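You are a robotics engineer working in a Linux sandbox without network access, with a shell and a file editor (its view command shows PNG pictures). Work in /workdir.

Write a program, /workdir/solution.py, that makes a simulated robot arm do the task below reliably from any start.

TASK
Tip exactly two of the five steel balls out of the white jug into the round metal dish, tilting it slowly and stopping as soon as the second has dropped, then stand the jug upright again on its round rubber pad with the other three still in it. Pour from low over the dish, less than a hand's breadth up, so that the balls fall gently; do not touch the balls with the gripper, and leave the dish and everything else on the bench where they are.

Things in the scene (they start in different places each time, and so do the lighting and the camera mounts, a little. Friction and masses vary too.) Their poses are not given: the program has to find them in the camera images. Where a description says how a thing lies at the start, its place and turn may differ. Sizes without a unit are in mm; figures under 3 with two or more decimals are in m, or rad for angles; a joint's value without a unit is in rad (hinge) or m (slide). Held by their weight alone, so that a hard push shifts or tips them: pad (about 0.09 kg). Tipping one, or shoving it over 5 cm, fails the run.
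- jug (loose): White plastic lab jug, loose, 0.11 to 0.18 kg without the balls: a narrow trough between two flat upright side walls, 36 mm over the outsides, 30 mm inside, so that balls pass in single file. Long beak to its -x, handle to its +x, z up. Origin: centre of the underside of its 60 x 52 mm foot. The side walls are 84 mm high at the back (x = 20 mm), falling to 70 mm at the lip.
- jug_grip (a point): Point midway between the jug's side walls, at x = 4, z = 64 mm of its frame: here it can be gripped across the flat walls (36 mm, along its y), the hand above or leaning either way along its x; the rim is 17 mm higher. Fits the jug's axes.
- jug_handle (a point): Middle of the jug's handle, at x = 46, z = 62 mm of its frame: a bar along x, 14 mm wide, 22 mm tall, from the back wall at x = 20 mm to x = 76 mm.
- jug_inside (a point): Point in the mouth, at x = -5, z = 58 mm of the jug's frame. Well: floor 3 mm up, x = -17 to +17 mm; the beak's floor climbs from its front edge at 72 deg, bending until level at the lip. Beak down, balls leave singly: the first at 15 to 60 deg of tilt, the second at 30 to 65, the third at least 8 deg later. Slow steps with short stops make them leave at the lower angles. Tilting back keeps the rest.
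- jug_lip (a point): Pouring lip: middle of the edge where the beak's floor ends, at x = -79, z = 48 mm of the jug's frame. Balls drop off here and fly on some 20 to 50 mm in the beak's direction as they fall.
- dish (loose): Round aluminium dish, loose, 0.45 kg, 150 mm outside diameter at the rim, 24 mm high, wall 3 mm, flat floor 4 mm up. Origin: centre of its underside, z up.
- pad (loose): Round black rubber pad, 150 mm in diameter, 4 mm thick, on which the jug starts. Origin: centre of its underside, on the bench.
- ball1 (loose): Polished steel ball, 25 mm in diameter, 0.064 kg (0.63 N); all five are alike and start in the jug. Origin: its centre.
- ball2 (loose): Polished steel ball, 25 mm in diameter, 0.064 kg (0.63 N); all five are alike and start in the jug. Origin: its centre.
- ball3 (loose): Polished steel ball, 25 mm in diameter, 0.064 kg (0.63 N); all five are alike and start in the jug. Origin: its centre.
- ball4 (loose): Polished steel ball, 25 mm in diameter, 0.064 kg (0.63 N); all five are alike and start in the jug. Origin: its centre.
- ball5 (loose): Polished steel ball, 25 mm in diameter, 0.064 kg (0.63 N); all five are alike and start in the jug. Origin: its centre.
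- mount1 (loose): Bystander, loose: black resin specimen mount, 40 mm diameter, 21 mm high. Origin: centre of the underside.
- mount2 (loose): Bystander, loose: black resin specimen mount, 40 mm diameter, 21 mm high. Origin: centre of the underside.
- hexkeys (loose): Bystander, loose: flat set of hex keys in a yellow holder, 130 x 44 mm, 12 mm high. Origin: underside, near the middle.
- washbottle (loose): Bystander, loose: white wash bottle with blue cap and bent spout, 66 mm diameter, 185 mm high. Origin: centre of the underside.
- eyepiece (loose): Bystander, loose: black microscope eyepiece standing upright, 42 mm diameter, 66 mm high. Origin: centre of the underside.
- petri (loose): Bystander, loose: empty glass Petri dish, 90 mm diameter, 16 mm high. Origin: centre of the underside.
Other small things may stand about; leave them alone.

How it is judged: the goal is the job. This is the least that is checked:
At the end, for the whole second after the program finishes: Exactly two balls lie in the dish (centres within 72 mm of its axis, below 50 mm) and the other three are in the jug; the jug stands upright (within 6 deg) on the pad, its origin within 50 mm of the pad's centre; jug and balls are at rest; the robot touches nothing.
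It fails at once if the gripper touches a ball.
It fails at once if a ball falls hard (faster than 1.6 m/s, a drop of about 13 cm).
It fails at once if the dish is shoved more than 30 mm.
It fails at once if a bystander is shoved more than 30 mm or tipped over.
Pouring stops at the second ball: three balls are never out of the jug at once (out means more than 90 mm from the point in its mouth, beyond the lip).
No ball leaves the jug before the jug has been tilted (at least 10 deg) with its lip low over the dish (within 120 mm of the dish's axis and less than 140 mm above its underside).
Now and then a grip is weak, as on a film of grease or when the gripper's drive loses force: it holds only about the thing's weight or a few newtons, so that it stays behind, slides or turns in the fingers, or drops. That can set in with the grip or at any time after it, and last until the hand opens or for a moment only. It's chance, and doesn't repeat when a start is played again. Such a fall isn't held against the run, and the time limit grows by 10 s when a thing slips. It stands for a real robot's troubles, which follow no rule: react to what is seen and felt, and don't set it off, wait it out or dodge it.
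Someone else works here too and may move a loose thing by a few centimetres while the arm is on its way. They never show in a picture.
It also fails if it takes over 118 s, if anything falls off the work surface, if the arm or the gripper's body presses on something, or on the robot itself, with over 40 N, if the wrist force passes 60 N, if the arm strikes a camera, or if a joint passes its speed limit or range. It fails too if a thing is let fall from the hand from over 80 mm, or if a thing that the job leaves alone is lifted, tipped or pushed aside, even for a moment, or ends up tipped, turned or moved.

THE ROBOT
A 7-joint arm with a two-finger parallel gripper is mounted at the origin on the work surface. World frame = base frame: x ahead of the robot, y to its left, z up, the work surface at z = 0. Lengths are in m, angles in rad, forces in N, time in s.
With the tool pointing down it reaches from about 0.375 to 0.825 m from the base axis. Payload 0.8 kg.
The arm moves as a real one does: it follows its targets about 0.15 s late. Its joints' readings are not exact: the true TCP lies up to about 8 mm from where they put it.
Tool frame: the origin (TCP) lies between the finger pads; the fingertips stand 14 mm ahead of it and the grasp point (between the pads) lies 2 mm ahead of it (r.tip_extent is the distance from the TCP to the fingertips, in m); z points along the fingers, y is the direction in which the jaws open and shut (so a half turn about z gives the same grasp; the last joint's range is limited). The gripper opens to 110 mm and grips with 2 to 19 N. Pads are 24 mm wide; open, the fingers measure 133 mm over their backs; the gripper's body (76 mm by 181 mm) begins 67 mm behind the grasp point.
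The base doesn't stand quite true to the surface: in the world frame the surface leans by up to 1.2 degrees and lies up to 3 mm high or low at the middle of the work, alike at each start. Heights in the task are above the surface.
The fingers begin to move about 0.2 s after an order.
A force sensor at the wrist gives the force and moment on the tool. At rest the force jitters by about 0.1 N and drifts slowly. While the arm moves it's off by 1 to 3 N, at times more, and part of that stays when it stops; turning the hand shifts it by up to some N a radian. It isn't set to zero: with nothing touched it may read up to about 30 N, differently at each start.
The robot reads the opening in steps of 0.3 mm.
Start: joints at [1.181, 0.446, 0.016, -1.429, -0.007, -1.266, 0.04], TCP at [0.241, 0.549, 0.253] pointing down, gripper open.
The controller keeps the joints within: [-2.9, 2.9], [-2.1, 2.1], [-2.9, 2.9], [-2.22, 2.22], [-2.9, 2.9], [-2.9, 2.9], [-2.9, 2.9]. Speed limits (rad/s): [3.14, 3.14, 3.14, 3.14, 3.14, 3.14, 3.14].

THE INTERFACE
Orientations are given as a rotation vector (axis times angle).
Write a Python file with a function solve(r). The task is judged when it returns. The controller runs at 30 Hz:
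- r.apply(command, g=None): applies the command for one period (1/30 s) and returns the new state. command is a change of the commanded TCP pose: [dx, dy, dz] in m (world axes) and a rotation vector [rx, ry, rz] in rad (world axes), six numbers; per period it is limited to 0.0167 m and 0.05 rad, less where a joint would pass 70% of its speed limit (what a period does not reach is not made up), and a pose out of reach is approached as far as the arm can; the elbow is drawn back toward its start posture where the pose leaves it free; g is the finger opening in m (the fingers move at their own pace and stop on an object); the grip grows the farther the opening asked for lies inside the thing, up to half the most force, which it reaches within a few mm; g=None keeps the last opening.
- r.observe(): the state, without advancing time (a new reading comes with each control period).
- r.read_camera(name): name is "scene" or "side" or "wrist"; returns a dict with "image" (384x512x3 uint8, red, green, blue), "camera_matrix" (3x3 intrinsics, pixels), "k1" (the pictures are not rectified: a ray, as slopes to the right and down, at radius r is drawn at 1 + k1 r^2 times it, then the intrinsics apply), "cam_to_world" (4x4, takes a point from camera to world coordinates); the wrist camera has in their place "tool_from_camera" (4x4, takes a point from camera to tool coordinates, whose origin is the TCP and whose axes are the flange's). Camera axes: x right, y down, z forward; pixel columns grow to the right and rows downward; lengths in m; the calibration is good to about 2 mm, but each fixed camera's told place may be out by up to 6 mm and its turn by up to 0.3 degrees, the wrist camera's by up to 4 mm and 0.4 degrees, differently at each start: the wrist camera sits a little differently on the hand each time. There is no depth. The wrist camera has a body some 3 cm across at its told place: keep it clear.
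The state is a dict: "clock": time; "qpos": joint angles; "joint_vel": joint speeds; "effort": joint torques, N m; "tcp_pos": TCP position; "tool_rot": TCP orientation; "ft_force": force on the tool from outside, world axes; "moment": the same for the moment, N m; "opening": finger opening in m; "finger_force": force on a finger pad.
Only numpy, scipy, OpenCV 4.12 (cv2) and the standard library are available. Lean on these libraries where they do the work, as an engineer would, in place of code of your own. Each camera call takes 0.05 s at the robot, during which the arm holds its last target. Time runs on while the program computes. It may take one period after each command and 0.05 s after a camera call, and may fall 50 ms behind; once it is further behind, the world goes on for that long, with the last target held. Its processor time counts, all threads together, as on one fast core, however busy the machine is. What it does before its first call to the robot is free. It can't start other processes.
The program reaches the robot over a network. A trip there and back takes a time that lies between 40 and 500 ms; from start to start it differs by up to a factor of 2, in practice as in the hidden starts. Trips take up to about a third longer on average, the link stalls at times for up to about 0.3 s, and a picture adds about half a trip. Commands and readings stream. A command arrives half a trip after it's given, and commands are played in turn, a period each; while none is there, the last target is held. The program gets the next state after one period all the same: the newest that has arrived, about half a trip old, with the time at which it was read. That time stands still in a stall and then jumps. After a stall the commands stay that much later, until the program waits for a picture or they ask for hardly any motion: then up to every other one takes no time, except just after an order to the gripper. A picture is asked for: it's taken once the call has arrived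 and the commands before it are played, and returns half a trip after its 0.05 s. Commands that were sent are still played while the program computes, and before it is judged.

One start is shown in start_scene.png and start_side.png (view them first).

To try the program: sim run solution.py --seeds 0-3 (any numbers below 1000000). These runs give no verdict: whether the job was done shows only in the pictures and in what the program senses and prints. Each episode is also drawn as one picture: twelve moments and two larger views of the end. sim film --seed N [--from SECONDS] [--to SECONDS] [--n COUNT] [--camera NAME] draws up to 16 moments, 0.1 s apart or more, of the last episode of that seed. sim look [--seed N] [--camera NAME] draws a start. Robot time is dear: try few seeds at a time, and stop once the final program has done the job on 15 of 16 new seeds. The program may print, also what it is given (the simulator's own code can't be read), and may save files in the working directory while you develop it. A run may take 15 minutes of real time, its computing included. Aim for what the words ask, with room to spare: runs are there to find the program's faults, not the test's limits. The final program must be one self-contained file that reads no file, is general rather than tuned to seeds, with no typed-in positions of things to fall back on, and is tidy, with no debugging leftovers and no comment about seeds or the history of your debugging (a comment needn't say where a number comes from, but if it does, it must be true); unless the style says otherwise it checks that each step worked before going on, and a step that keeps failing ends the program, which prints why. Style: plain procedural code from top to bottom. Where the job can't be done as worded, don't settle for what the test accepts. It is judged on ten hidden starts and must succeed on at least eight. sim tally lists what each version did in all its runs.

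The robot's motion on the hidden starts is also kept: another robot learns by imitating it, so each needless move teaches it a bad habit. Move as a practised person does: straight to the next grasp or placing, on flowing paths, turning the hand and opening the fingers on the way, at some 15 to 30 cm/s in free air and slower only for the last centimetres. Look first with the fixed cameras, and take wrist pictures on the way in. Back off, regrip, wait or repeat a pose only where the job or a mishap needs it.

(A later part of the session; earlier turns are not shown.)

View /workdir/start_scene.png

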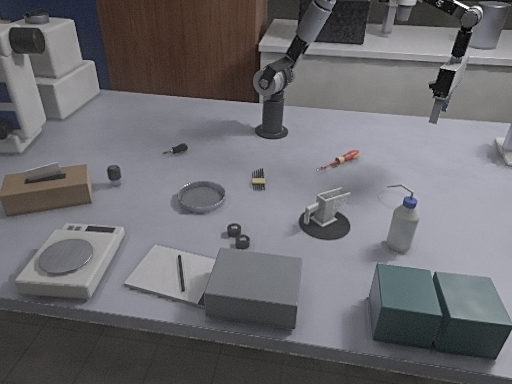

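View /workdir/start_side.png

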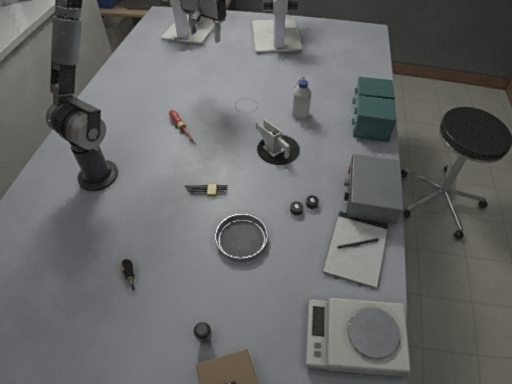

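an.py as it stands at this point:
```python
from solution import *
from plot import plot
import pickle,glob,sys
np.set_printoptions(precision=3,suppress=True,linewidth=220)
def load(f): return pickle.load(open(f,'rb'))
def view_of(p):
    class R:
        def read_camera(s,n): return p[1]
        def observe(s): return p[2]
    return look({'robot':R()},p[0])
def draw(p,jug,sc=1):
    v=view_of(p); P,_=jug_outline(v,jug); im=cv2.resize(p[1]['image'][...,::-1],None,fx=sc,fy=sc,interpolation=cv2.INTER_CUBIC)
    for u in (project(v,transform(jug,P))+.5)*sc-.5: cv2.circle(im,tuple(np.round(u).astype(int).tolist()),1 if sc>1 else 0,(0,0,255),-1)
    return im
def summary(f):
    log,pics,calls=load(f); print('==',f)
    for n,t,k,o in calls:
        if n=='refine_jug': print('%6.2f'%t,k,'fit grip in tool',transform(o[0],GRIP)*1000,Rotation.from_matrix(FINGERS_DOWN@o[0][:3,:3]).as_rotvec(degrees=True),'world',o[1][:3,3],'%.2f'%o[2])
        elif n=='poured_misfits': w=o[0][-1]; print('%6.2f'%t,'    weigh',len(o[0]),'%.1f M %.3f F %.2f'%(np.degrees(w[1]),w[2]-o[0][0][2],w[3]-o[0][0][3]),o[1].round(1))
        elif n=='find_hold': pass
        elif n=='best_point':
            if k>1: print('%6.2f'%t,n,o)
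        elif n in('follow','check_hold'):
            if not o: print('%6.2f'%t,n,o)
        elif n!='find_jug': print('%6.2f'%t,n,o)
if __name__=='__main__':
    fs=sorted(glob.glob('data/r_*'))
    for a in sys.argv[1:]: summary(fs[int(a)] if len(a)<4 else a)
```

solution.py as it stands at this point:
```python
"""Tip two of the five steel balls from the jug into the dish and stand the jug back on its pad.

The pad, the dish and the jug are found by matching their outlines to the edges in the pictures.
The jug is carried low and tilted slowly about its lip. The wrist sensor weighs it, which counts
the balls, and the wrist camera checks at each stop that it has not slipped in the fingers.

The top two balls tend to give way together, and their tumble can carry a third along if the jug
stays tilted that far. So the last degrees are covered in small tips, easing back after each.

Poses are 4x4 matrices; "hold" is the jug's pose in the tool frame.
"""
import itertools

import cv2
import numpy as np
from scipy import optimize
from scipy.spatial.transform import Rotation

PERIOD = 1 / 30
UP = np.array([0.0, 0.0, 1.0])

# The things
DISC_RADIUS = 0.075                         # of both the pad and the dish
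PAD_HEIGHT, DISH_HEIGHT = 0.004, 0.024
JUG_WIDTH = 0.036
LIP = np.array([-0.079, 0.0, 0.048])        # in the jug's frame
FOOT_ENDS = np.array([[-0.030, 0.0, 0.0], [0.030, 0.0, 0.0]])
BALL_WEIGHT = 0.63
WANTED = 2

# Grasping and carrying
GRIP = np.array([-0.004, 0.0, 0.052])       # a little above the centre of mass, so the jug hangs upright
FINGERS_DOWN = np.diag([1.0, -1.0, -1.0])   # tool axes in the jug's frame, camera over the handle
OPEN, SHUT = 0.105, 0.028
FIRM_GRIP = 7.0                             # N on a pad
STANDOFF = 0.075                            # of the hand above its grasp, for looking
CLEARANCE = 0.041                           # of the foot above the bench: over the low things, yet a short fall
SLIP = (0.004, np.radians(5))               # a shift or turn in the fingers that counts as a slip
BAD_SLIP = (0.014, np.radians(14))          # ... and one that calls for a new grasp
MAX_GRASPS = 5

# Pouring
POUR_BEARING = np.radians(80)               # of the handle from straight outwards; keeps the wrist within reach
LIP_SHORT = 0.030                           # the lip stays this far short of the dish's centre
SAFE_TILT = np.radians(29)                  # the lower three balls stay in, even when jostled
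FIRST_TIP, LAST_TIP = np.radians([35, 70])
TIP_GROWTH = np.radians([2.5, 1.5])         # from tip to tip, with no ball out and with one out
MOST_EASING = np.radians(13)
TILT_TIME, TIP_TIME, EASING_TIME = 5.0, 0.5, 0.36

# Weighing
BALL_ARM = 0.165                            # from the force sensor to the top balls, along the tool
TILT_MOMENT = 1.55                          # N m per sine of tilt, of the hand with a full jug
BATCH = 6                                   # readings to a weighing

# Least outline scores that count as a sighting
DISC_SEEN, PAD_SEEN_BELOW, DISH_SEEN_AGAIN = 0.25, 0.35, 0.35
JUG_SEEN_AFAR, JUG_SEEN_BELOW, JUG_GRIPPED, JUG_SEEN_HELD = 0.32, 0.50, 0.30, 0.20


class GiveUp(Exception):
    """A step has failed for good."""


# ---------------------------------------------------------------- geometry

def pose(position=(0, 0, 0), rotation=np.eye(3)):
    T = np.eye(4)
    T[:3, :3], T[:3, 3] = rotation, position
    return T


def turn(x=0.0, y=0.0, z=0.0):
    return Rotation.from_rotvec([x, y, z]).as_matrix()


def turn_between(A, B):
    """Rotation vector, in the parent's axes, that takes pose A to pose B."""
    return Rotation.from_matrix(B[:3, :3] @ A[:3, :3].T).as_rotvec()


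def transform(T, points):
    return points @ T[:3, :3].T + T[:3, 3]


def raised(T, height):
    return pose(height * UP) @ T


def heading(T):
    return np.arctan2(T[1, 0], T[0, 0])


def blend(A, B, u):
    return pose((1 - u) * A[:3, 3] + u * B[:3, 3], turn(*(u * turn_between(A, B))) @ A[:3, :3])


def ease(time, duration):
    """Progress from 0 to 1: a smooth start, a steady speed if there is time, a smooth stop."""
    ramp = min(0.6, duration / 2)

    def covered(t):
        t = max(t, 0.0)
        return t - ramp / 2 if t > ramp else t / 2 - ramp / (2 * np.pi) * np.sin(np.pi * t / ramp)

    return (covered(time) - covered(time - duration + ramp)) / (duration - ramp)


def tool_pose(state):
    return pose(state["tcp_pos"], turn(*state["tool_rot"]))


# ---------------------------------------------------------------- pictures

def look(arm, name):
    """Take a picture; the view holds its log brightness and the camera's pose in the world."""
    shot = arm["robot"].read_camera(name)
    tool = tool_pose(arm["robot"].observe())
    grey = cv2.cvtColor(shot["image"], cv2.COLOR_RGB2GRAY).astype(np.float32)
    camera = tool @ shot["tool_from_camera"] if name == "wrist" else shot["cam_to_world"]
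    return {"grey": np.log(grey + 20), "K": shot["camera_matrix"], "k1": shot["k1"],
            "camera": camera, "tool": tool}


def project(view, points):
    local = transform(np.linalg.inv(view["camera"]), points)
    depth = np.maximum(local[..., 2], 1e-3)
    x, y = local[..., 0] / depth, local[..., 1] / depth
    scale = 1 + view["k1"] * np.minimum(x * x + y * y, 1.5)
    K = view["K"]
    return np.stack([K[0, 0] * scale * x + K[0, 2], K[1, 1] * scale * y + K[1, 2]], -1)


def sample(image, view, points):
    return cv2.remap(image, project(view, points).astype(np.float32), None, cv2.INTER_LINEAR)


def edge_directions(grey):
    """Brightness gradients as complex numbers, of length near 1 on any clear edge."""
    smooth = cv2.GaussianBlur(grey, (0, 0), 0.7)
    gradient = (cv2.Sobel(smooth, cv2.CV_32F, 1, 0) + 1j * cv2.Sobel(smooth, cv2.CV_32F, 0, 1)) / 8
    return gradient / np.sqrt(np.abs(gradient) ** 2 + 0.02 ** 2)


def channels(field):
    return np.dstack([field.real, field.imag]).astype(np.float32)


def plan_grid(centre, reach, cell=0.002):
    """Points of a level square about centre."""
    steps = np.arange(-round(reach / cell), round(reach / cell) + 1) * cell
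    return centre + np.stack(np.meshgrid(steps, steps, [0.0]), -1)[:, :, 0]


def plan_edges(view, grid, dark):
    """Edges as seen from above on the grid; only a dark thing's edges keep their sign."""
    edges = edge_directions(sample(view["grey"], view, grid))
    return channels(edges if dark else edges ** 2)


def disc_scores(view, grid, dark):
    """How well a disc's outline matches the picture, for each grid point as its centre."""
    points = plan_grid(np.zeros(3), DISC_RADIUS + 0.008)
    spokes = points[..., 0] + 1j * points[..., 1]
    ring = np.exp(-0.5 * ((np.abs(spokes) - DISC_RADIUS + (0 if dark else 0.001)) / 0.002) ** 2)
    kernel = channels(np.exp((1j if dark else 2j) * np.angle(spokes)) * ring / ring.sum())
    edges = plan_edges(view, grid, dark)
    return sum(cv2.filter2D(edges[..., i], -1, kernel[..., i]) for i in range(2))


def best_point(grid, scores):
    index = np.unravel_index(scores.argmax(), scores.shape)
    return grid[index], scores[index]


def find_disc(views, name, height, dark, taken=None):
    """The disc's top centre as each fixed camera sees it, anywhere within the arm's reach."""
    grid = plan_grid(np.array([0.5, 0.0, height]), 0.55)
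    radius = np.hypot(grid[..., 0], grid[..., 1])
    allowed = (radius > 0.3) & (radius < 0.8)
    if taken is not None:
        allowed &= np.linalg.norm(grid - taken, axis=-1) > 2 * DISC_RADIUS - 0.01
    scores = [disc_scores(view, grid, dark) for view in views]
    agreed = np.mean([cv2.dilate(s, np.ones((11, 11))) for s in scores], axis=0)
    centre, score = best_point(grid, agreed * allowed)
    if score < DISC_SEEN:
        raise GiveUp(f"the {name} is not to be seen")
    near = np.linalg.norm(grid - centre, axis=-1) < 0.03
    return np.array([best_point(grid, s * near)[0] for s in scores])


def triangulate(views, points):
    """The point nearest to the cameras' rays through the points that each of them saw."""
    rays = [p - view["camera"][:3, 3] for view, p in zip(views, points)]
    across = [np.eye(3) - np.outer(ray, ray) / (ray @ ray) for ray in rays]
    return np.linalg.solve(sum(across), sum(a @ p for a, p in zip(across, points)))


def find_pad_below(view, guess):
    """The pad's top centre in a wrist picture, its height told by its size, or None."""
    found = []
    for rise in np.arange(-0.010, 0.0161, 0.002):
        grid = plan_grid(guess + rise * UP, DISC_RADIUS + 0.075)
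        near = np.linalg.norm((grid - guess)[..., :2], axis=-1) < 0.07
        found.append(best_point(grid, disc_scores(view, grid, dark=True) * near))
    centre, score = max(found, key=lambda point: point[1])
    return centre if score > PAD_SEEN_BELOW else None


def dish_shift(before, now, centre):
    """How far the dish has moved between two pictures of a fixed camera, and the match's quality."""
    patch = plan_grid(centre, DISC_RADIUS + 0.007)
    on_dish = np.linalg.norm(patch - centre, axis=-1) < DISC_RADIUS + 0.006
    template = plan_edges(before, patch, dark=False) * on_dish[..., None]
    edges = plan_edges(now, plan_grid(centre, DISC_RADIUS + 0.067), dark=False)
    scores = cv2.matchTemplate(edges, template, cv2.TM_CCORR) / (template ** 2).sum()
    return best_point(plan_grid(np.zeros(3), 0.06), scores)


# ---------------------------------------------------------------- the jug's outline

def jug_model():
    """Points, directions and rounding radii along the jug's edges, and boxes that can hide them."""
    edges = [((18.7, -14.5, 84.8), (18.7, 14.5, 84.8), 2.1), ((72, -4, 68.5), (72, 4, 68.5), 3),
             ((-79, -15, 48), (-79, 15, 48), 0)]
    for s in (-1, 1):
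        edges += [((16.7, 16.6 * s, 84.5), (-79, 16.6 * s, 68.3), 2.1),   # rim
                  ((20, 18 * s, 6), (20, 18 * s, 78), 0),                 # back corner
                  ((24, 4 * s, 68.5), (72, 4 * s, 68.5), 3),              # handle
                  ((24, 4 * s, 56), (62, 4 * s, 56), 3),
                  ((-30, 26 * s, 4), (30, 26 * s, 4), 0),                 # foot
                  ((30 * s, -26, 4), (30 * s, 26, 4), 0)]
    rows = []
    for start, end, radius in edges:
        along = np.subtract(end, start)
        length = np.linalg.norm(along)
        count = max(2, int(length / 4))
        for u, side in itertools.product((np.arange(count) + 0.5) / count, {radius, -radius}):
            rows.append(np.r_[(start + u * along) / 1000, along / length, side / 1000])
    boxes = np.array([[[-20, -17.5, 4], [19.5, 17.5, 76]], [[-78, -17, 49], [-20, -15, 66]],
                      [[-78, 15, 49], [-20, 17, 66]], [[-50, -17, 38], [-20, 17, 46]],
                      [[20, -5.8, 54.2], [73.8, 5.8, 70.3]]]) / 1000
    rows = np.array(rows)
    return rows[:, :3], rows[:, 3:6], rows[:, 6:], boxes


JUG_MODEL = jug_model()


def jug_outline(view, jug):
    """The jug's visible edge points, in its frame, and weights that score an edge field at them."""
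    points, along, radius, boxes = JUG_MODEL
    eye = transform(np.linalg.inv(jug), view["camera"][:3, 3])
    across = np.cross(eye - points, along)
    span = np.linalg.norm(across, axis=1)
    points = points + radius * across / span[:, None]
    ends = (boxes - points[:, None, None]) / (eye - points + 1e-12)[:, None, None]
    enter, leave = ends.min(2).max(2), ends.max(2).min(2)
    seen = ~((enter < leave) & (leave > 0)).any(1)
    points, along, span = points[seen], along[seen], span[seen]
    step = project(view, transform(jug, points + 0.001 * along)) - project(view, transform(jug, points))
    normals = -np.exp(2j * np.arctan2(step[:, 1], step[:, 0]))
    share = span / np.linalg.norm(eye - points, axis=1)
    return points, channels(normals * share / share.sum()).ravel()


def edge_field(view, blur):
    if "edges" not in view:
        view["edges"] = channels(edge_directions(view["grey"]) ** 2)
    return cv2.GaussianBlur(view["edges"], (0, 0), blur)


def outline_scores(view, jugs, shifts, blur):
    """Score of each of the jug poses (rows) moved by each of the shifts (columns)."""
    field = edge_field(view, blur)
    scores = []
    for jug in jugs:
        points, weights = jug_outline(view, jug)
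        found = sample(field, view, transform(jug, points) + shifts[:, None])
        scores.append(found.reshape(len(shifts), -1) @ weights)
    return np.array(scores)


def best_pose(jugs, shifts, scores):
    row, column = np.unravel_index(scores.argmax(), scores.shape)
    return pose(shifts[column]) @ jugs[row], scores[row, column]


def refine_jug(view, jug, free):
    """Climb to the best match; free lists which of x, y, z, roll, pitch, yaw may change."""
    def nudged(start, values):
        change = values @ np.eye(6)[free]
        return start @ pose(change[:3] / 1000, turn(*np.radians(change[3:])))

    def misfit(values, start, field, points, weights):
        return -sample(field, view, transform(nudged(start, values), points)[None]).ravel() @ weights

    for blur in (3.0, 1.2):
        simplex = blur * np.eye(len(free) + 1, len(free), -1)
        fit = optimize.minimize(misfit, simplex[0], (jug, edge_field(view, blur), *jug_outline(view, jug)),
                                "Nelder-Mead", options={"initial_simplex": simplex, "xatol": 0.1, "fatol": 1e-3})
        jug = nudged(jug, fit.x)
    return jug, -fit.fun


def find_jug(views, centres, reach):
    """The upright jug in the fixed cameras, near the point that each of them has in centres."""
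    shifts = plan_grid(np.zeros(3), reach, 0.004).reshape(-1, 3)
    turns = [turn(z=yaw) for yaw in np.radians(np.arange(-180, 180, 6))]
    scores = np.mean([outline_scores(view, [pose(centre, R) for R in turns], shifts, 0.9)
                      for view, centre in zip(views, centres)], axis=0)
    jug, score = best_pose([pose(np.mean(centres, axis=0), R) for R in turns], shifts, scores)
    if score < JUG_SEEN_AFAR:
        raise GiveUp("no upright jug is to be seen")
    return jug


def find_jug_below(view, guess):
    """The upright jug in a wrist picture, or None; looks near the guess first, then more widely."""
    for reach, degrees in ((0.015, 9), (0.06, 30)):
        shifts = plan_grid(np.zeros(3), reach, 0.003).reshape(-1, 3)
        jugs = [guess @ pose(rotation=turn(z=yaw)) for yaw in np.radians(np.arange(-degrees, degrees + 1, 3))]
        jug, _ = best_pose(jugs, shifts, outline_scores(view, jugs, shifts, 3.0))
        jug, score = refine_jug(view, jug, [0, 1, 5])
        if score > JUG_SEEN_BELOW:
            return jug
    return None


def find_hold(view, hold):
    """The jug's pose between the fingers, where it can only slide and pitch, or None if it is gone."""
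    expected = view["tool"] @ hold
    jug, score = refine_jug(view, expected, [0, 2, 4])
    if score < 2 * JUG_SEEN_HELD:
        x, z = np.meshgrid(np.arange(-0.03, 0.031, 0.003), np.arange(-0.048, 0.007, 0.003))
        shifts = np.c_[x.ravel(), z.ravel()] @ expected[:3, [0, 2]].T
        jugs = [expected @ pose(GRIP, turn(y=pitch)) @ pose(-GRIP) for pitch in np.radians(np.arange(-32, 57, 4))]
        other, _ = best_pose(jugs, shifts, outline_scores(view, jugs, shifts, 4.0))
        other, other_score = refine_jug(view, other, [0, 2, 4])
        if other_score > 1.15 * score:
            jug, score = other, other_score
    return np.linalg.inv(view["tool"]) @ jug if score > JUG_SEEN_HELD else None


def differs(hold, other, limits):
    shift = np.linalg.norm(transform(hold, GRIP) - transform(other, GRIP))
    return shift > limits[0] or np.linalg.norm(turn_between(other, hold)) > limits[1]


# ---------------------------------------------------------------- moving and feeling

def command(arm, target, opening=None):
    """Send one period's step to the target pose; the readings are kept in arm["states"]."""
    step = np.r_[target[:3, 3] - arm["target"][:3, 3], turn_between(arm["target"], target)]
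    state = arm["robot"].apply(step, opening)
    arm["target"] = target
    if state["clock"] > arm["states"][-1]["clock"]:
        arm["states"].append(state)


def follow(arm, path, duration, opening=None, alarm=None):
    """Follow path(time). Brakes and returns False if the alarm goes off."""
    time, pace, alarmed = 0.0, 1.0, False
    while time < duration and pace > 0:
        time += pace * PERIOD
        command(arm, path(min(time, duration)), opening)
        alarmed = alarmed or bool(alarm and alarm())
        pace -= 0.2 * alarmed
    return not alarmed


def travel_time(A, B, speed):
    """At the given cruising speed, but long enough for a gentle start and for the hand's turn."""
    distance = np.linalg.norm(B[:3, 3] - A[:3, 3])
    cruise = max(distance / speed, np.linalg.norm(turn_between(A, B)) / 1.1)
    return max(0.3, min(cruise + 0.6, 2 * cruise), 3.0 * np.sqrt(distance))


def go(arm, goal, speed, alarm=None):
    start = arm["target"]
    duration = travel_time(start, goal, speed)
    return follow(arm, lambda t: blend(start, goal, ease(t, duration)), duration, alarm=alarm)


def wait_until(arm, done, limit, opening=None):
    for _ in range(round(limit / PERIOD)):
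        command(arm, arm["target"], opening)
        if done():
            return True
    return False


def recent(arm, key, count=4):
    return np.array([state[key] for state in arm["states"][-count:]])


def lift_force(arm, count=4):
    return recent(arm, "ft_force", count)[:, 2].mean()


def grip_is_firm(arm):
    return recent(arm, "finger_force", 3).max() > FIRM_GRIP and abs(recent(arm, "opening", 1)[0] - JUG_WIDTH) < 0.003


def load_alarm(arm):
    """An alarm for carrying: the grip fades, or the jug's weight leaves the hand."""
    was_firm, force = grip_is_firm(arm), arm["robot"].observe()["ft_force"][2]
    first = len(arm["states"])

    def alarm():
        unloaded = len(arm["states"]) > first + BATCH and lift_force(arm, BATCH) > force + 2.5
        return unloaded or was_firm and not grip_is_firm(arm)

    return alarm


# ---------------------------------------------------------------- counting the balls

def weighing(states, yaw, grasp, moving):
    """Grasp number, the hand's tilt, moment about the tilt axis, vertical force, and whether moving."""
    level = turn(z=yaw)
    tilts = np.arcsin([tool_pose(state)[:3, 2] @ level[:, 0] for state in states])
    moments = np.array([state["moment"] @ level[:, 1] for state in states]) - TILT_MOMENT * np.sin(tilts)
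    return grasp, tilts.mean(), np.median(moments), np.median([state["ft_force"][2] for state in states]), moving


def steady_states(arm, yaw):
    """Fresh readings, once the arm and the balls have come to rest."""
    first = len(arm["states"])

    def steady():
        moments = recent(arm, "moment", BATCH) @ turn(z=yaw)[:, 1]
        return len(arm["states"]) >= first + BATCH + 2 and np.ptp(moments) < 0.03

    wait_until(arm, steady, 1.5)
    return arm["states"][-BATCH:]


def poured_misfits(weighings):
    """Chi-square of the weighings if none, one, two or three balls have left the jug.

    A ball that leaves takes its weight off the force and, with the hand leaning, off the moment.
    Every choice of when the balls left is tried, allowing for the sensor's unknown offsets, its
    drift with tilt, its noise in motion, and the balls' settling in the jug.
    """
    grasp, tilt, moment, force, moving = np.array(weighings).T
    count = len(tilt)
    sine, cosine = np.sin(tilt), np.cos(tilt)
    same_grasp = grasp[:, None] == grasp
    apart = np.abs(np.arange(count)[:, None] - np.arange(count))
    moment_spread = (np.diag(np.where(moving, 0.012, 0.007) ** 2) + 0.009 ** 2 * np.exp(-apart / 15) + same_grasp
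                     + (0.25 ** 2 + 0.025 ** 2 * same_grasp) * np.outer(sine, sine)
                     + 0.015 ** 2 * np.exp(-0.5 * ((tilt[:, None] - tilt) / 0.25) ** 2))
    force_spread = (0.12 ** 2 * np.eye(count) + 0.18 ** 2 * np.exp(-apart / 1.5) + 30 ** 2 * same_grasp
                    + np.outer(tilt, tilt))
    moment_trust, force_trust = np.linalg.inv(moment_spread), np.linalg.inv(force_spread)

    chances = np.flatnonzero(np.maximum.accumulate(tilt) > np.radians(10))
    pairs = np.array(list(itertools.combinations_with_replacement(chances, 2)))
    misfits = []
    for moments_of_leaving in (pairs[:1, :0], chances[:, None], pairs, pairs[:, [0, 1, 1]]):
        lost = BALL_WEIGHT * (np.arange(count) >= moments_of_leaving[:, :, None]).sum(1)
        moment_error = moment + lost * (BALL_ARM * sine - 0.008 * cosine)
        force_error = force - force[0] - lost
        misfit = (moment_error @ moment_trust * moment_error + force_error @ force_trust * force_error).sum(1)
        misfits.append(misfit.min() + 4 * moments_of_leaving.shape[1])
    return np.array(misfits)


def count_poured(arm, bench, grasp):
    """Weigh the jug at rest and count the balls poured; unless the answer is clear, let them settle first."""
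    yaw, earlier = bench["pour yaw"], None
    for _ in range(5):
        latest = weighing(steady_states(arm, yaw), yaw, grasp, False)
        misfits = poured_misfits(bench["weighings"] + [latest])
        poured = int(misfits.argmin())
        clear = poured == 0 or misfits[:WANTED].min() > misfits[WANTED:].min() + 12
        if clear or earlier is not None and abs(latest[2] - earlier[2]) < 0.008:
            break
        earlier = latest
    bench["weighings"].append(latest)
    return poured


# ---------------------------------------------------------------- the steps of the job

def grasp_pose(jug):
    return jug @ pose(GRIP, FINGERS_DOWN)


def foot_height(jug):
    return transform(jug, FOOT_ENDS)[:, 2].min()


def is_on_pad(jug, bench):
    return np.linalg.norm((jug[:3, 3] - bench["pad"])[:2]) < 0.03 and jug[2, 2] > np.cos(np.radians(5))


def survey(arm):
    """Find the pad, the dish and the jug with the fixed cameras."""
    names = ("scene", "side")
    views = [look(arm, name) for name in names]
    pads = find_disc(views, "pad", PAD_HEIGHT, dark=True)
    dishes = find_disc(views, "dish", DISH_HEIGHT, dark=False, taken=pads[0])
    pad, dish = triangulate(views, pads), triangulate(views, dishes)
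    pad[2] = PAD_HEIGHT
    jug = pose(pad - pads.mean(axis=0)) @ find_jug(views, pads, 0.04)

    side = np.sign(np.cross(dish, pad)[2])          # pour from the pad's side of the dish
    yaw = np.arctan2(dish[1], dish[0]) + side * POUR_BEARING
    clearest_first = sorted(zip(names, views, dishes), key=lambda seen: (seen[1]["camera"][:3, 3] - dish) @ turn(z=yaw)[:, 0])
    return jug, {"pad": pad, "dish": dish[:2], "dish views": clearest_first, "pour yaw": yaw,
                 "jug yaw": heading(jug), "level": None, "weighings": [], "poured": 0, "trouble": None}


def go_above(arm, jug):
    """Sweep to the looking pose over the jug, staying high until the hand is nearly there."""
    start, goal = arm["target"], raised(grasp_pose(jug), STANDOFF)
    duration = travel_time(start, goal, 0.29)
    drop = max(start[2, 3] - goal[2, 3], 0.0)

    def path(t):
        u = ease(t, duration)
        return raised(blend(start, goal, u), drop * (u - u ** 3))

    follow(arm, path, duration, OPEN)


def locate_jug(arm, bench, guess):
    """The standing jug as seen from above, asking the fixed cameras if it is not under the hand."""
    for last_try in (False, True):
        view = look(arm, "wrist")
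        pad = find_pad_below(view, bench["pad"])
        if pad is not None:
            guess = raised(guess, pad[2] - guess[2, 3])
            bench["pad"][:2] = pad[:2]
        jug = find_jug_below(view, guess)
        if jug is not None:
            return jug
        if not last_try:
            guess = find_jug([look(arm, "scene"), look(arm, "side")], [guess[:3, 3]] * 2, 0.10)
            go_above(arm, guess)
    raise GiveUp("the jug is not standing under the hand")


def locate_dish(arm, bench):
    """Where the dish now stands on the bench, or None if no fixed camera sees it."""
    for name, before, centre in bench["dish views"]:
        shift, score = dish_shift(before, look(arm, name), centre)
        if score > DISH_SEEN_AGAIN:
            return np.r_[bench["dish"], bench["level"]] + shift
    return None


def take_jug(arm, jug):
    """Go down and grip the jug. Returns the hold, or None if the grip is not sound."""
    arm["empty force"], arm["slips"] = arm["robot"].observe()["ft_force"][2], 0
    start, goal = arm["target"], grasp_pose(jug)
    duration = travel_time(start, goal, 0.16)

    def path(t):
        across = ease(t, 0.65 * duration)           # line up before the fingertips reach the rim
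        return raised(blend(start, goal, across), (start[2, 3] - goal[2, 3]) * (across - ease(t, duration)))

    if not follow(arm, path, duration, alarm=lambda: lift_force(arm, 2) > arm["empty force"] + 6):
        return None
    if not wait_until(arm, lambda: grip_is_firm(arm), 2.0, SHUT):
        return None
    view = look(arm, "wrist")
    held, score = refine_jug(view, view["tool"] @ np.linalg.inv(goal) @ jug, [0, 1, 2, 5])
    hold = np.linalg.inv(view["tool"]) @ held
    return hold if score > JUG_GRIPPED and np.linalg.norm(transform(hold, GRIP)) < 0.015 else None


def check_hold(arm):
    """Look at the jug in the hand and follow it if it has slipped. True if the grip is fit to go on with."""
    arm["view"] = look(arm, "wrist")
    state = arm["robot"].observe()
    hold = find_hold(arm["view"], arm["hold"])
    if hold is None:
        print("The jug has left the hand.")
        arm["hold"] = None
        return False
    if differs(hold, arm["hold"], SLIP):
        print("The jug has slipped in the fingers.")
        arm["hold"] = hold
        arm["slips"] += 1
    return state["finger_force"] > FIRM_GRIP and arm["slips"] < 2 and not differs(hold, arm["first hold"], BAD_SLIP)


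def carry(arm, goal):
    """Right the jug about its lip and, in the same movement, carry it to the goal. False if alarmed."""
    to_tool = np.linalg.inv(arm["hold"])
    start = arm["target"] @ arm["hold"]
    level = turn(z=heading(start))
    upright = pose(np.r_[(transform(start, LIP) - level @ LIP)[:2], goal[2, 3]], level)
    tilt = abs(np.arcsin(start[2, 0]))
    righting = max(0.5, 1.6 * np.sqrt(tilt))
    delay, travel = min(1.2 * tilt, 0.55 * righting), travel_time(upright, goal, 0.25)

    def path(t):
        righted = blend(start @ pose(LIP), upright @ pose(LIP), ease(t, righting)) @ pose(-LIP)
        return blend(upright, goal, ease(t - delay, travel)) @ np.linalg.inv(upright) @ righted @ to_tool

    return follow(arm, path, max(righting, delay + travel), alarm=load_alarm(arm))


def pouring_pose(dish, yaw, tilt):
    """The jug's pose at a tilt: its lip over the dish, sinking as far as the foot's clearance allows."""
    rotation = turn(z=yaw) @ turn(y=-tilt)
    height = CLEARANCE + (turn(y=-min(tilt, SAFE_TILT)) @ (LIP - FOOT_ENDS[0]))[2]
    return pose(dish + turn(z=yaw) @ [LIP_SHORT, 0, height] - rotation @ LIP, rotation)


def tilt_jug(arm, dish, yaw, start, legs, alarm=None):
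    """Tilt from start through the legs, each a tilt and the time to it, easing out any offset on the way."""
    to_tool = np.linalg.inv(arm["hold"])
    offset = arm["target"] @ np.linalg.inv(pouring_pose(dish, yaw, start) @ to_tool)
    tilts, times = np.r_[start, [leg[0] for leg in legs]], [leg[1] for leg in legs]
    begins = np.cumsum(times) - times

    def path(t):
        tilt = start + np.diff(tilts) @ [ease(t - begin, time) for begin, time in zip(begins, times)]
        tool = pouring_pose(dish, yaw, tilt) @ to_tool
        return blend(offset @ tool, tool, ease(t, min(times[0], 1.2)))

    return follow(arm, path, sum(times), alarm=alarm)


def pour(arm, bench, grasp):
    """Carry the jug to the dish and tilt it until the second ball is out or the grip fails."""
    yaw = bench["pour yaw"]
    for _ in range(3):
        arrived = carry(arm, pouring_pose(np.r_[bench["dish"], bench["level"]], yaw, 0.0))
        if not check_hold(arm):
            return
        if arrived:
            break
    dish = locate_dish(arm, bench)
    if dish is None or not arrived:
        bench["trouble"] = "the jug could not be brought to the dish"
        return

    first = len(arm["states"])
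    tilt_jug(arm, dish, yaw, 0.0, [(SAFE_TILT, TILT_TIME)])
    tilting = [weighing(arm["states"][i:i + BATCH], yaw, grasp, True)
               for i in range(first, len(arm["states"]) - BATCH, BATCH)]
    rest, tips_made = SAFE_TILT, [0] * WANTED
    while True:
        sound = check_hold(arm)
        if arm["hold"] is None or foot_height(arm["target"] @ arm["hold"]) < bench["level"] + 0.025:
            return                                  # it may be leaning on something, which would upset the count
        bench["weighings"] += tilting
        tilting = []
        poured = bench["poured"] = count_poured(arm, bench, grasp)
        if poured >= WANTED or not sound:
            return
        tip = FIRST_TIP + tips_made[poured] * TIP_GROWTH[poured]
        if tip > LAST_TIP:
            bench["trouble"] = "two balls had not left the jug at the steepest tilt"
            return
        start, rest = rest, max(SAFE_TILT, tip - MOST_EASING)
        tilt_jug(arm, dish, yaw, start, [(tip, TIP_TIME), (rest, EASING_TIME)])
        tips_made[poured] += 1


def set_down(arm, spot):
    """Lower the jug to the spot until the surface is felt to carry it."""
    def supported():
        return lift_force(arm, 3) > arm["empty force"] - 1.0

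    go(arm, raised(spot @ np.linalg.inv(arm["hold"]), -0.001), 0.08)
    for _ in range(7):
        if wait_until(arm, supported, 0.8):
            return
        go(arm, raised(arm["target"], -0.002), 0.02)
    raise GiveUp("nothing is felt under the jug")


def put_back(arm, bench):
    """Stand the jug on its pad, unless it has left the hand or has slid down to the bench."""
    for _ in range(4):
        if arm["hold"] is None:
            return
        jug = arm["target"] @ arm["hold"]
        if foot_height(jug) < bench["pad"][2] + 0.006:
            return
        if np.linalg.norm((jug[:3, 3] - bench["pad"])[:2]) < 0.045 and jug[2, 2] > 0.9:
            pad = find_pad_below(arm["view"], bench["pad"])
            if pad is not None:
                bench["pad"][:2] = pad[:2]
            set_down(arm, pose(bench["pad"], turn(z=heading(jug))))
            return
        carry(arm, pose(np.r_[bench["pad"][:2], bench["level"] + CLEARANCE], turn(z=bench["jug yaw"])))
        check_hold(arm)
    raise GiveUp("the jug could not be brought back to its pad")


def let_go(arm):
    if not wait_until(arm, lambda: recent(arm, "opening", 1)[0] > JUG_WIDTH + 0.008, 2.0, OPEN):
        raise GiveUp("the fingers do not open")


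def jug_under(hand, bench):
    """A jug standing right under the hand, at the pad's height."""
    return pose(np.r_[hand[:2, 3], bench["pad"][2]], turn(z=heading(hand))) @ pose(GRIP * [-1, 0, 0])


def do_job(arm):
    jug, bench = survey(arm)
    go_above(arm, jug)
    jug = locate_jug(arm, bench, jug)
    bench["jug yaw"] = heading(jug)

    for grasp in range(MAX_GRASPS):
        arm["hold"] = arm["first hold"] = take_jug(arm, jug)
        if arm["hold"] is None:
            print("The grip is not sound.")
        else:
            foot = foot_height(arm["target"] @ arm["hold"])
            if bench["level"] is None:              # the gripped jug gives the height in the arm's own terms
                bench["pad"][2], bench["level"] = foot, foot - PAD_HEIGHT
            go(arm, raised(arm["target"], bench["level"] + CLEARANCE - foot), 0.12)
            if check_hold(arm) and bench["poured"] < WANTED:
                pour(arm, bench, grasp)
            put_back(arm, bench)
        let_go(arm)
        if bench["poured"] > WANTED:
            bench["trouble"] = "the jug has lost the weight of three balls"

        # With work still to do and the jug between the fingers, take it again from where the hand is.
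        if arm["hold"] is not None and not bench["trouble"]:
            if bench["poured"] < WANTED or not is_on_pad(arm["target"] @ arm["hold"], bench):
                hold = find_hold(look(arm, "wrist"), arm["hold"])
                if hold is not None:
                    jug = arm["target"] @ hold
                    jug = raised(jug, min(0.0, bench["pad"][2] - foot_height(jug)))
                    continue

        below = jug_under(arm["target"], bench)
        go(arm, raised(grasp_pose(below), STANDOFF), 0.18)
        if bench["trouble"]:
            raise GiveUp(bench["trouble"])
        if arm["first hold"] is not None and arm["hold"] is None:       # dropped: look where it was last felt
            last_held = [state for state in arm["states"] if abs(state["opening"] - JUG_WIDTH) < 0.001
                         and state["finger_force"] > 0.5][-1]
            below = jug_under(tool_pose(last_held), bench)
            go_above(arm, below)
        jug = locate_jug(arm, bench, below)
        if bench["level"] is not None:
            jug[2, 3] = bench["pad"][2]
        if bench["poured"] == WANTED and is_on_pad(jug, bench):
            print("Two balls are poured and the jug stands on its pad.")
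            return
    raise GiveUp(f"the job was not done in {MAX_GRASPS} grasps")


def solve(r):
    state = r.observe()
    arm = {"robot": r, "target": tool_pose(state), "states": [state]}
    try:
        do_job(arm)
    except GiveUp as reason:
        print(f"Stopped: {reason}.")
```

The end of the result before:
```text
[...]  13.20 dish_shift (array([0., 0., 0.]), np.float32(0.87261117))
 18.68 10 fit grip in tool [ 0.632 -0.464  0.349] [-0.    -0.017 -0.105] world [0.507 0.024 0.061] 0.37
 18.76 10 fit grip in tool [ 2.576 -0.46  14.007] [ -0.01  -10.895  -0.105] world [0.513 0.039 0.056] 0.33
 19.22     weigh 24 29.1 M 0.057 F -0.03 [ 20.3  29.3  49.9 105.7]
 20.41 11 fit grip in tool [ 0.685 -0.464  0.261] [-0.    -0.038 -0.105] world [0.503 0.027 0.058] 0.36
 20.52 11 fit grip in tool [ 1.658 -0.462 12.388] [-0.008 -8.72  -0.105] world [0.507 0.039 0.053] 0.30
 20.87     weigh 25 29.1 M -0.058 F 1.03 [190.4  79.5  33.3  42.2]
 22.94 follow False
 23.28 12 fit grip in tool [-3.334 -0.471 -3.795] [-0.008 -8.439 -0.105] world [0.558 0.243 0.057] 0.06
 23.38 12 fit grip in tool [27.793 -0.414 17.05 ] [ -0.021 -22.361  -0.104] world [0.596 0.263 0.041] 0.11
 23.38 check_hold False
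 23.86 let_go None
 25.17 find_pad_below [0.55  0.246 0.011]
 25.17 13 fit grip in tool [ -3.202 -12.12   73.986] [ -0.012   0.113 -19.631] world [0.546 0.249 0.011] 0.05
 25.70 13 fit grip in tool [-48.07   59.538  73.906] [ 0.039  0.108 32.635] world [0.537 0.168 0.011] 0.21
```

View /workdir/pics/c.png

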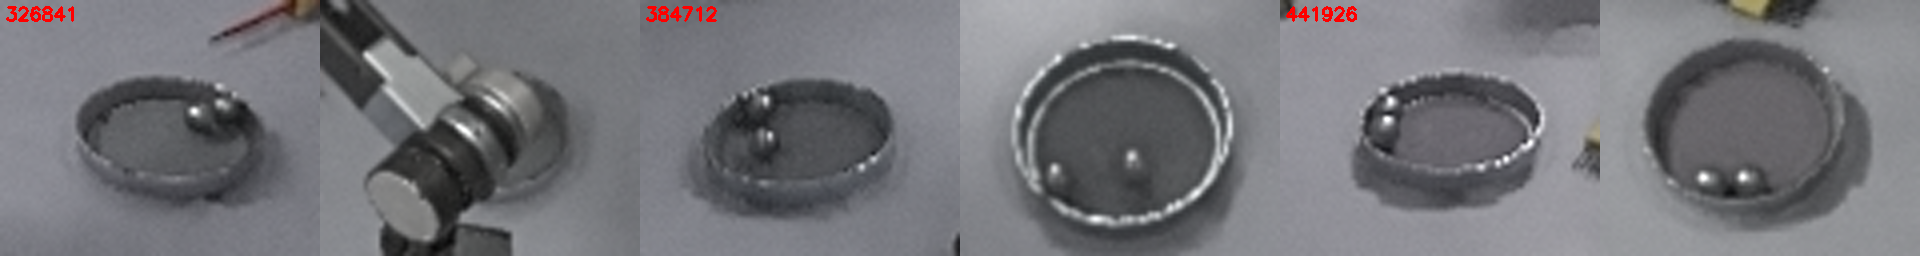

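```bash
cd /workdir; sim film --seed 17 --from 14.3 --to 23 --n 16 --camera side; sim film --seed 18 --from 22.2 --to 23.7 --n 16 --camera scene; cat > v11.py <<'E'
from an import *
import os
fs=sorted(glob.glob('pics/part_*'),key=os.path.getmtime)[-2:]; rows=[]
for f,(x,y) in zip(fs,((125,85),(120,75))):
    im=cv2.imread(f); h,w=225,300
    t=[cv2.resize(im[i//4*h+y:i//4*h+y+80,i%4*w+x:i%4*w+x+80],None,fx=3,fy=3,interpolation=cv2.INTER_CUBIC) for i in range(16)]
    rows+=[np.hstack(t[:8]),np.hstack(t[8:])]
cv2.imwrite('pics/b.png',np.vstack(rows))
log,pics,calls=load('data/r_1799224384712.pkl'); fit={k:o[1] for n,t,k,o in calls if n=='refine_jug'}
cv2.imwrite('pics/a.png',np.hstack([draw(pics[k],fit[k]) for k in(7,8,9)]))
E
python3 v11.py
```

View /workdir/pics/b.png

View /workdir/pics/a.png

```text
picture: /workdir/pics/part_4_17.png
picture: /workdir/pics/part_5_18.png
```

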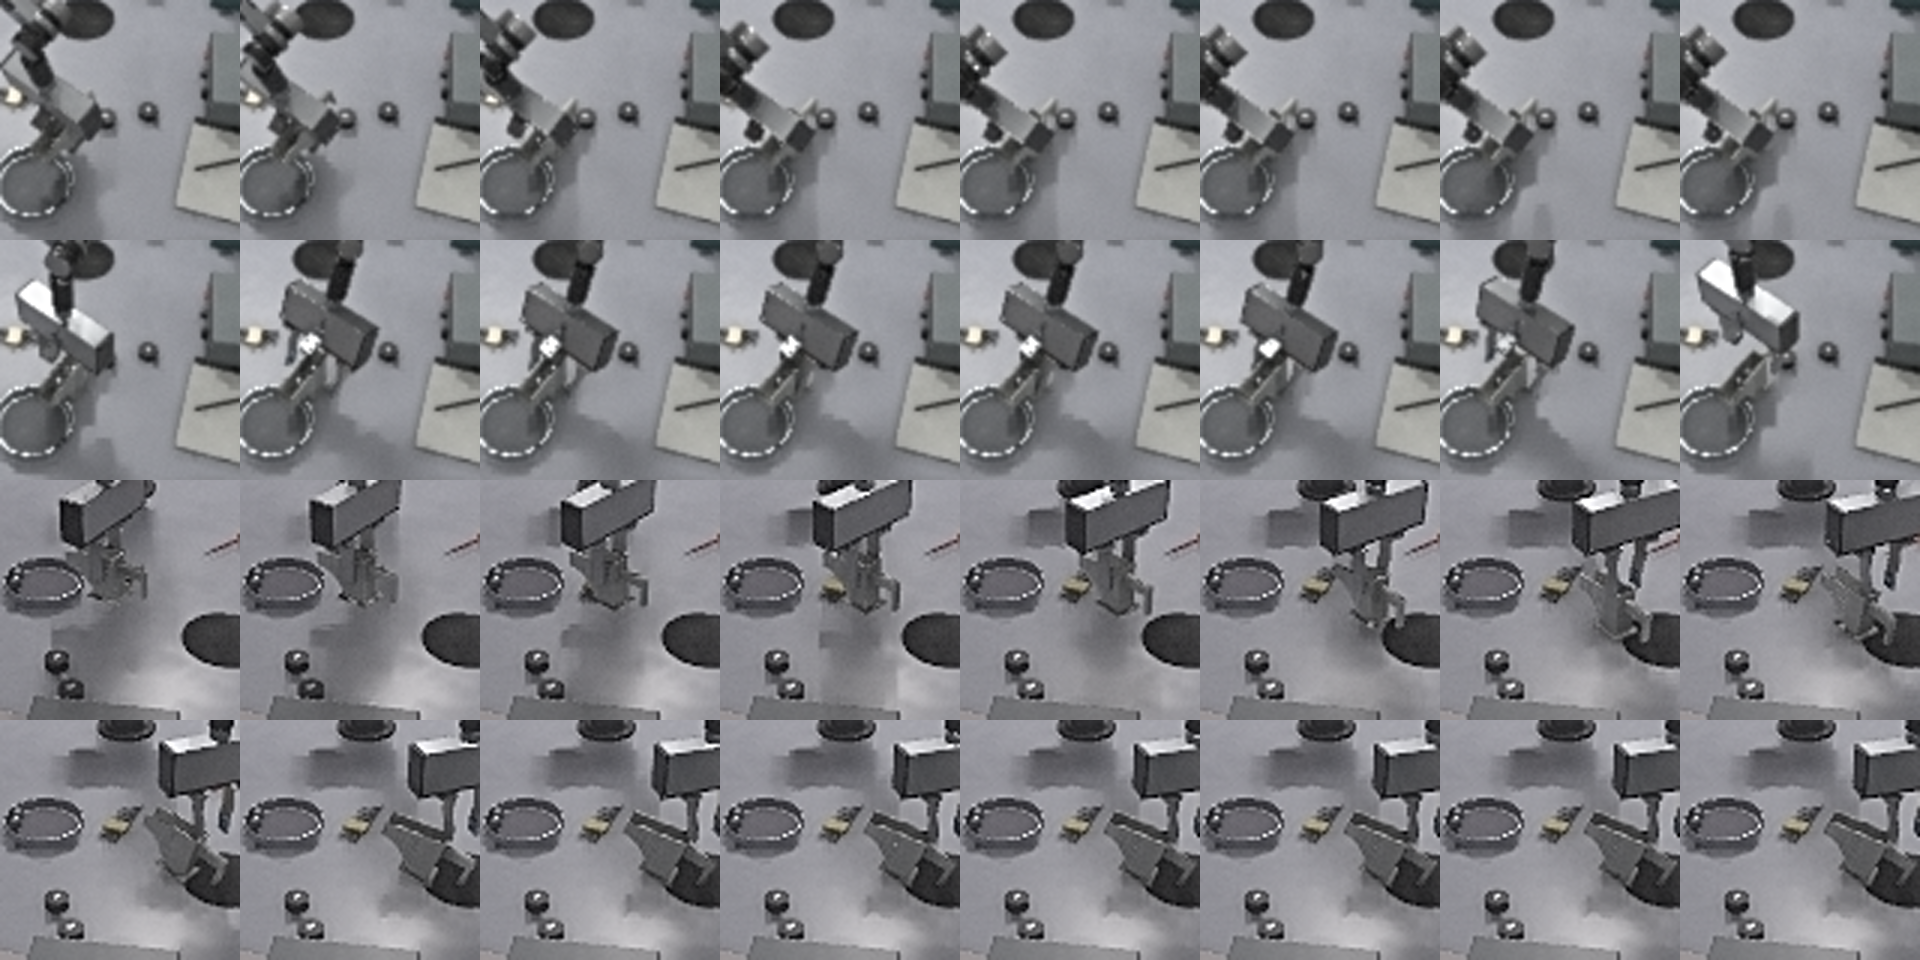

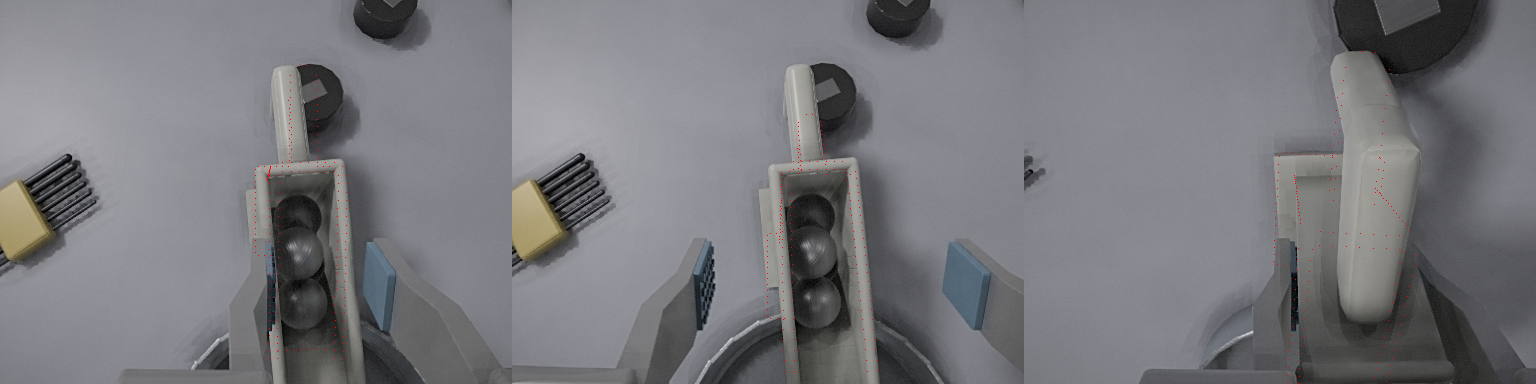

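```bash
cd /workdir; python3 - <<'E'
s=open('solution.py').read()
def rep(a,b):
    global s
    assert s.count(a)==1,(s.count(a),a); s=s.replace(a,b)
def between(a,b,new):
    global s
    i=s.index(a); j=s.index(b,i) if b else len(s); s=s[:i]+new+s[j:]
rep("0.0, 0.052])       # a little","0.0, 0.055])       # a little")
between("CLEARANCE = 0.041","SLIP = (",'''CLEARANCE = 0.041                           # of the foot above the bench: over the low things, yet a short fall
CARRY_HEIGHT = 0.054                        # likewise while travelling, so that a dropped jug clears the fingers
''')
between('def find_hold','def differs','''def find_hold(view, hold):
    """The jug's pose between the fingers, where it can only slide and pitch, or None if it is not there."""
    expected = view["tool"] @ hold
    unmoved = outline_scores(view, [expected], np.zeros((1, 3)), 1.2)[0, 0]
    jug, score = refine_jug(view, expected, [0, 2, 4])
    if score < JUG_GRIPPED:
        x, z = np.meshgrid(np.arange(-0.03, 0.031, 0.003), np.arange(-0.042, 0.007, 0.003))
        shifts = np.c_[x.ravel(), z.ravel()] @ expected[:3, [0, 2]].T
        jugs = [expected @ pose(GRIP, turn(y=pitch)) @ pose(-GRIP) for pitch in np.radians(np.arange(-32, 45, 4))]
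        other, _ = best_pose(jugs, shifts, outline_scores(view, jugs, shifts, 4.0))
        jug, score = max((jug, score), refine_jug(view, other, [0, 2, 4]), key=lambda fit: fit[1])
    moved = np.linalg.inv(view["tool"]) @ jug
    if score > max(JUG_GRIPPED, 1.3 * unmoved) and np.linalg.norm(transform(moved, GRIP)) < 0.042:
        return moved
    return hold if unmoved > JUG_SEEN_HELD else None


''')
between('def check_hold','def carry','''def check_hold(arm):
    """Look at the jug in the hand and follow it if it has slipped. True if the grip is fit to go on with."""
    arm["view"] = look(arm, "wrist")
    state = arm["robot"].observe()
    hold = find_hold(arm["view"], arm["hold"])
    weight_felt = state["ft_force"][2] < arm["empty force"] - 2.0
    if state["opening"] < JUG_WIDTH - 0.003 or hold is None and not weight_felt:
        print("The jug has left the hand.")
        arm["hold"] = None
        return False
    if hold is not None and differs(hold, arm["hold"], SLIP):
        print("The jug has slipped in the fingers.")
        arm["hold"] = hold
        arm["slips"] += 1
    return (state["finger_force"] > FIRM_GRIP and arm["slips"] < 2
            and not differs(arm["hold"], arm["first hold"], BAD_SLIP))


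''')
rep('def wait_until','''def resync(arm):
    """At rest: if the arm could not do all that it was told, go on from where it is."""
    actual = tool_pose(arm["robot"].observe())
    if (np.linalg.norm(actual[:3, 3] - arm["target"][:3, 3]) > 0.008
            or np.linalg.norm(turn_between(actual, arm["target"])) > np.radians(1.5)):
        arm["target"] = actual


def wait_until''')
rep('''        view = look(arm, "wrist")
        pad = find_pad_below(view, bench["pad"])''','''        view = look(arm, "wrist")
        resync(arm)
        pad = find_pad_below(view, bench["pad"])''')
rep('''            return
        tip = FIRST_TIP''','''            return
        resync(arm)
        tip = FIRST_TIP''')
rep('''        arrived = carry(arm, pouring_pose(np.r_[bench["dish"], bench["level"]], yaw, 0.0))''','''        beside_dish = pouring_pose(np.r_[bench["dish"], bench["level"]], yaw, 0.0)
        arrived = carry(arm, raised(beside_dish, CARRY_HEIGHT - CLEARANCE))''')
rep('bench["level"] + CLEARANCE], turn','bench["level"] + CARRY_HEIGHT], turn')
rep("legs, alarm=None):","legs):"); rep("    return follow(arm, path, sum(times), alarm=alarm)","    follow(arm, path, sum(times))")
rep("ease(t, min(times[0], 1.2))","ease(t, min(times[0], 1.5))")
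between('        # With work still','        below = jug_under(arm["target"]','''        # With work still to do and the jug standing between the fingers, take it again from there.
        if arm["hold"] is not None and not bench["trouble"]:
            jug = arm["target"] @ arm["hold"]
            if bench["poured"] < WANTED or not is_on_pad(jug, bench):
                if is_upright(jug):
                    jug = pose(np.r_[jug[:2, 3], bench["pad"][2]], turn(z=heading(jug)))
                    continue

''')
between('def is_on_pad','def survey','''def is_upright(jug):
    return jug[2, 2] > np.cos(np.radians(5))


def is_on_pad(jug, bench):
    return np.linalg.norm((jug[:3, 3] - bench["pad"])[:2]) < 0.03 and is_upright(jug)


''')
rep('''    go(arm, raised(grasp_pose(below), STANDOFF), 0.18)''','''    go(arm, raised(grasp_pose(below), STANDOFF), 0.18)''')
open('solution.py','w').write(s)
E
cat > t10.py <<'E'
from an import *
for f in sorted(glob.glob('data/r_*')):
    log,pics,calls=load(f); fit={k:o for n,t,k,o in calls[::-1] if n=='refine_jug'}; out=[]
    for k in sorted(fit):
        if pics[k][2]['opening']>.05: H=None; continue
        v=view_of(pics[k])
        if H is None or pics[k-1][2]['opening']>.05 or any(n=='let_go' and kk==k-1 for n,t,kk,o in calls): H=np.linalg.inv(v['tool'])@refine_jug(v,fit[k][1],[0,1,2,5])[0]; out.append('|'); continue
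        h=find_hold(v,H); u=outline_scores(v,[v['tool']@H],np.zeros((1,3)),1.2)[0,0]
        if h is None: out.append('None')
        elif differs(h,H,SLIP): out.append('SLIP%.0f'%(1000*np.linalg.norm(transform(h,GRIP)-transform(H,GRIP)))); H=h
        else: out.append('%.2f'%u)
    print(f[-10:-4],*out)
E
export OMP_NUM_THREADS=1 OPENBLAS_NUM_THREADS=1; python3 t10.py; sed -n '/^def do_job/,$p' solution.py
```

```text
019043 | 0.43 0.35 0.35 0.34 0.34 0.35 0.33 0.31 0.30 0.28 0.26 0.25 0.26 0.43
025352 | 0.45 0.37 0.37 0.36 0.35 0.34 0.35 0.35 0.35 0.34 0.35 0.35 0.35 0.35 0.41
055401 | 0.43 SLIP6 0.42 0.43 0.42 0.41 0.45 | 0.33 0.28 0.28 0.27 0.27 0.27 0.26 0.27 0.26 0.26 0.27 0.28 0.28 0.28 0.30 0.31 0.34
391221 | SLIP33
412827 | 0.41 0.37
418833 | 0.46 SLIP5
420690 | | 0.41 0.36
437119 | 0.47 0.35
458171 | 0.45 0.39
462355 | 0.50 0.40
463505 | 0.46 0.34
245830 | 0.42 0.36 0.28 0.28 0.25 0.40
245933 | 0.46 0.39 0.36 0.36 0.36 0.35 0.43
249831 | 0.41 0.32 0.32 0.32 0.32 0.32 0.41
250323 | 0.45 0.37 0.35 0.35 0.35 0.35 0.43
283489 | 0.44 0.37 0.33 0.33 0.33 0.40
284917 | 0.48 0.35 0.39 0.39 0.39 0.31 0.40
431587 | 0.39 None | SLIP13 0.51 0.40 0.41 0.42 0.39 0.53
470612 | 0.42 0.33 0.38 0.39 0.42
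071253 | 0.43 0.42 0.33 0.33 0.33 0.26 0.34
072346 | 0.42 0.35 0.33 0.31 0.31 0.42
076306 | 0.42 0.33 0.38 0.39 0.39 0.42
081741 | SLIP14 0.41 0.41 0.41 0.41 0.41 0.50
110580 | 0.47 0.37 0.33 0.33 0.34 0.46
118467 | 0.41 0.35 0.38 0.38 0.39 0.39
326841 | SLIP42 | 0.43 0.36 0.35 0.36 0.36 0.41
384712 | 0.43 0.40 None | | 0.33 0.32 0.31 0.30 0.28
441926 | SLIP33 | 0.43 0.33 0.36 0.36 None
def do_job(arm):
    jug, bench = survey(arm)
    go_above(arm, jug)
    jug = locate_jug(arm, bench, jug)
    bench["jug yaw"] = heading(jug)

    for grasp in range(MAX_GRASPS):
        arm["hold"] = arm["first hold"] = take_jug(arm, jug)
        if arm["hold"] is None:
            print("The grip is not sound.")
        else:
            foot = foot_height(arm["target"] @ arm["hold"])
            if bench["level"] is None:              # the gripped jug gives the height in the arm's own terms
                bench["pad"][2], bench["level"] = foot, foot - PAD_HEIGHT
            go(arm, raised(arm["target"], bench["level"] + CLEARANCE - foot), 0.12)
            if check_hold(arm) and bench["poured"] < WANTED:
                pour(arm, bench, grasp)
            put_back(arm, bench)
        let_go(arm)
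        if bench["poured"] > WANTED:
            bench["trouble"] = "the jug has lost the weight of three balls"

        # With work still to do and the jug standing between the fingers, take it again from there.
        if arm["hold"] is not None and not bench["trouble"]:
            jug = arm["target"] @ arm["hold"]
            if bench["poured"] < WANTED or not is_on_pad(jug, bench):
                if is_upright(jug):
                    jug = pose(np.r_[jug[:2, 3], bench["pad"][2]], turn(z=heading(jug)))
                    continue

        below = jug_under(arm["target"], bench)
        go(arm, raised(grasp_pose(below), STANDOFF), 0.18)
        if bench["trouble"]:
            raise GiveUp(bench["trouble"])
        if arm["first hold"] is not None and arm["hold"] is None:       # dropped: look where it was last felt
            last_held = [state for state in arm["states"] if abs(state["opening"] - JUG_WIDTH) < 0.001
                         and state["finger_force"] > 0.5][-1]
            below = jug_under(tool_pose(last_held), bench)
            go_above(arm, below)
        jug = locate_jug(arm, bench, below)
        if bench["level"] is not None:
            jug[2, 3] = bench["pad"][2]
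        if bench["poured"] == WANTED and is_on_pad(jug, bench):
            print("Two balls are poured and the jug stands on its pad.")
            return
    raise GiveUp(f"the job was not done in {MAX_GRASPS} grasps")


def solve(r):
    state = r.observe()
    arm = {"robot": r, "target": tool_pose(state), "states": [state]}
    try:
        do_job(arm)
    except GiveUp as reason:
        print(f"Stopped: {reason}.")
```

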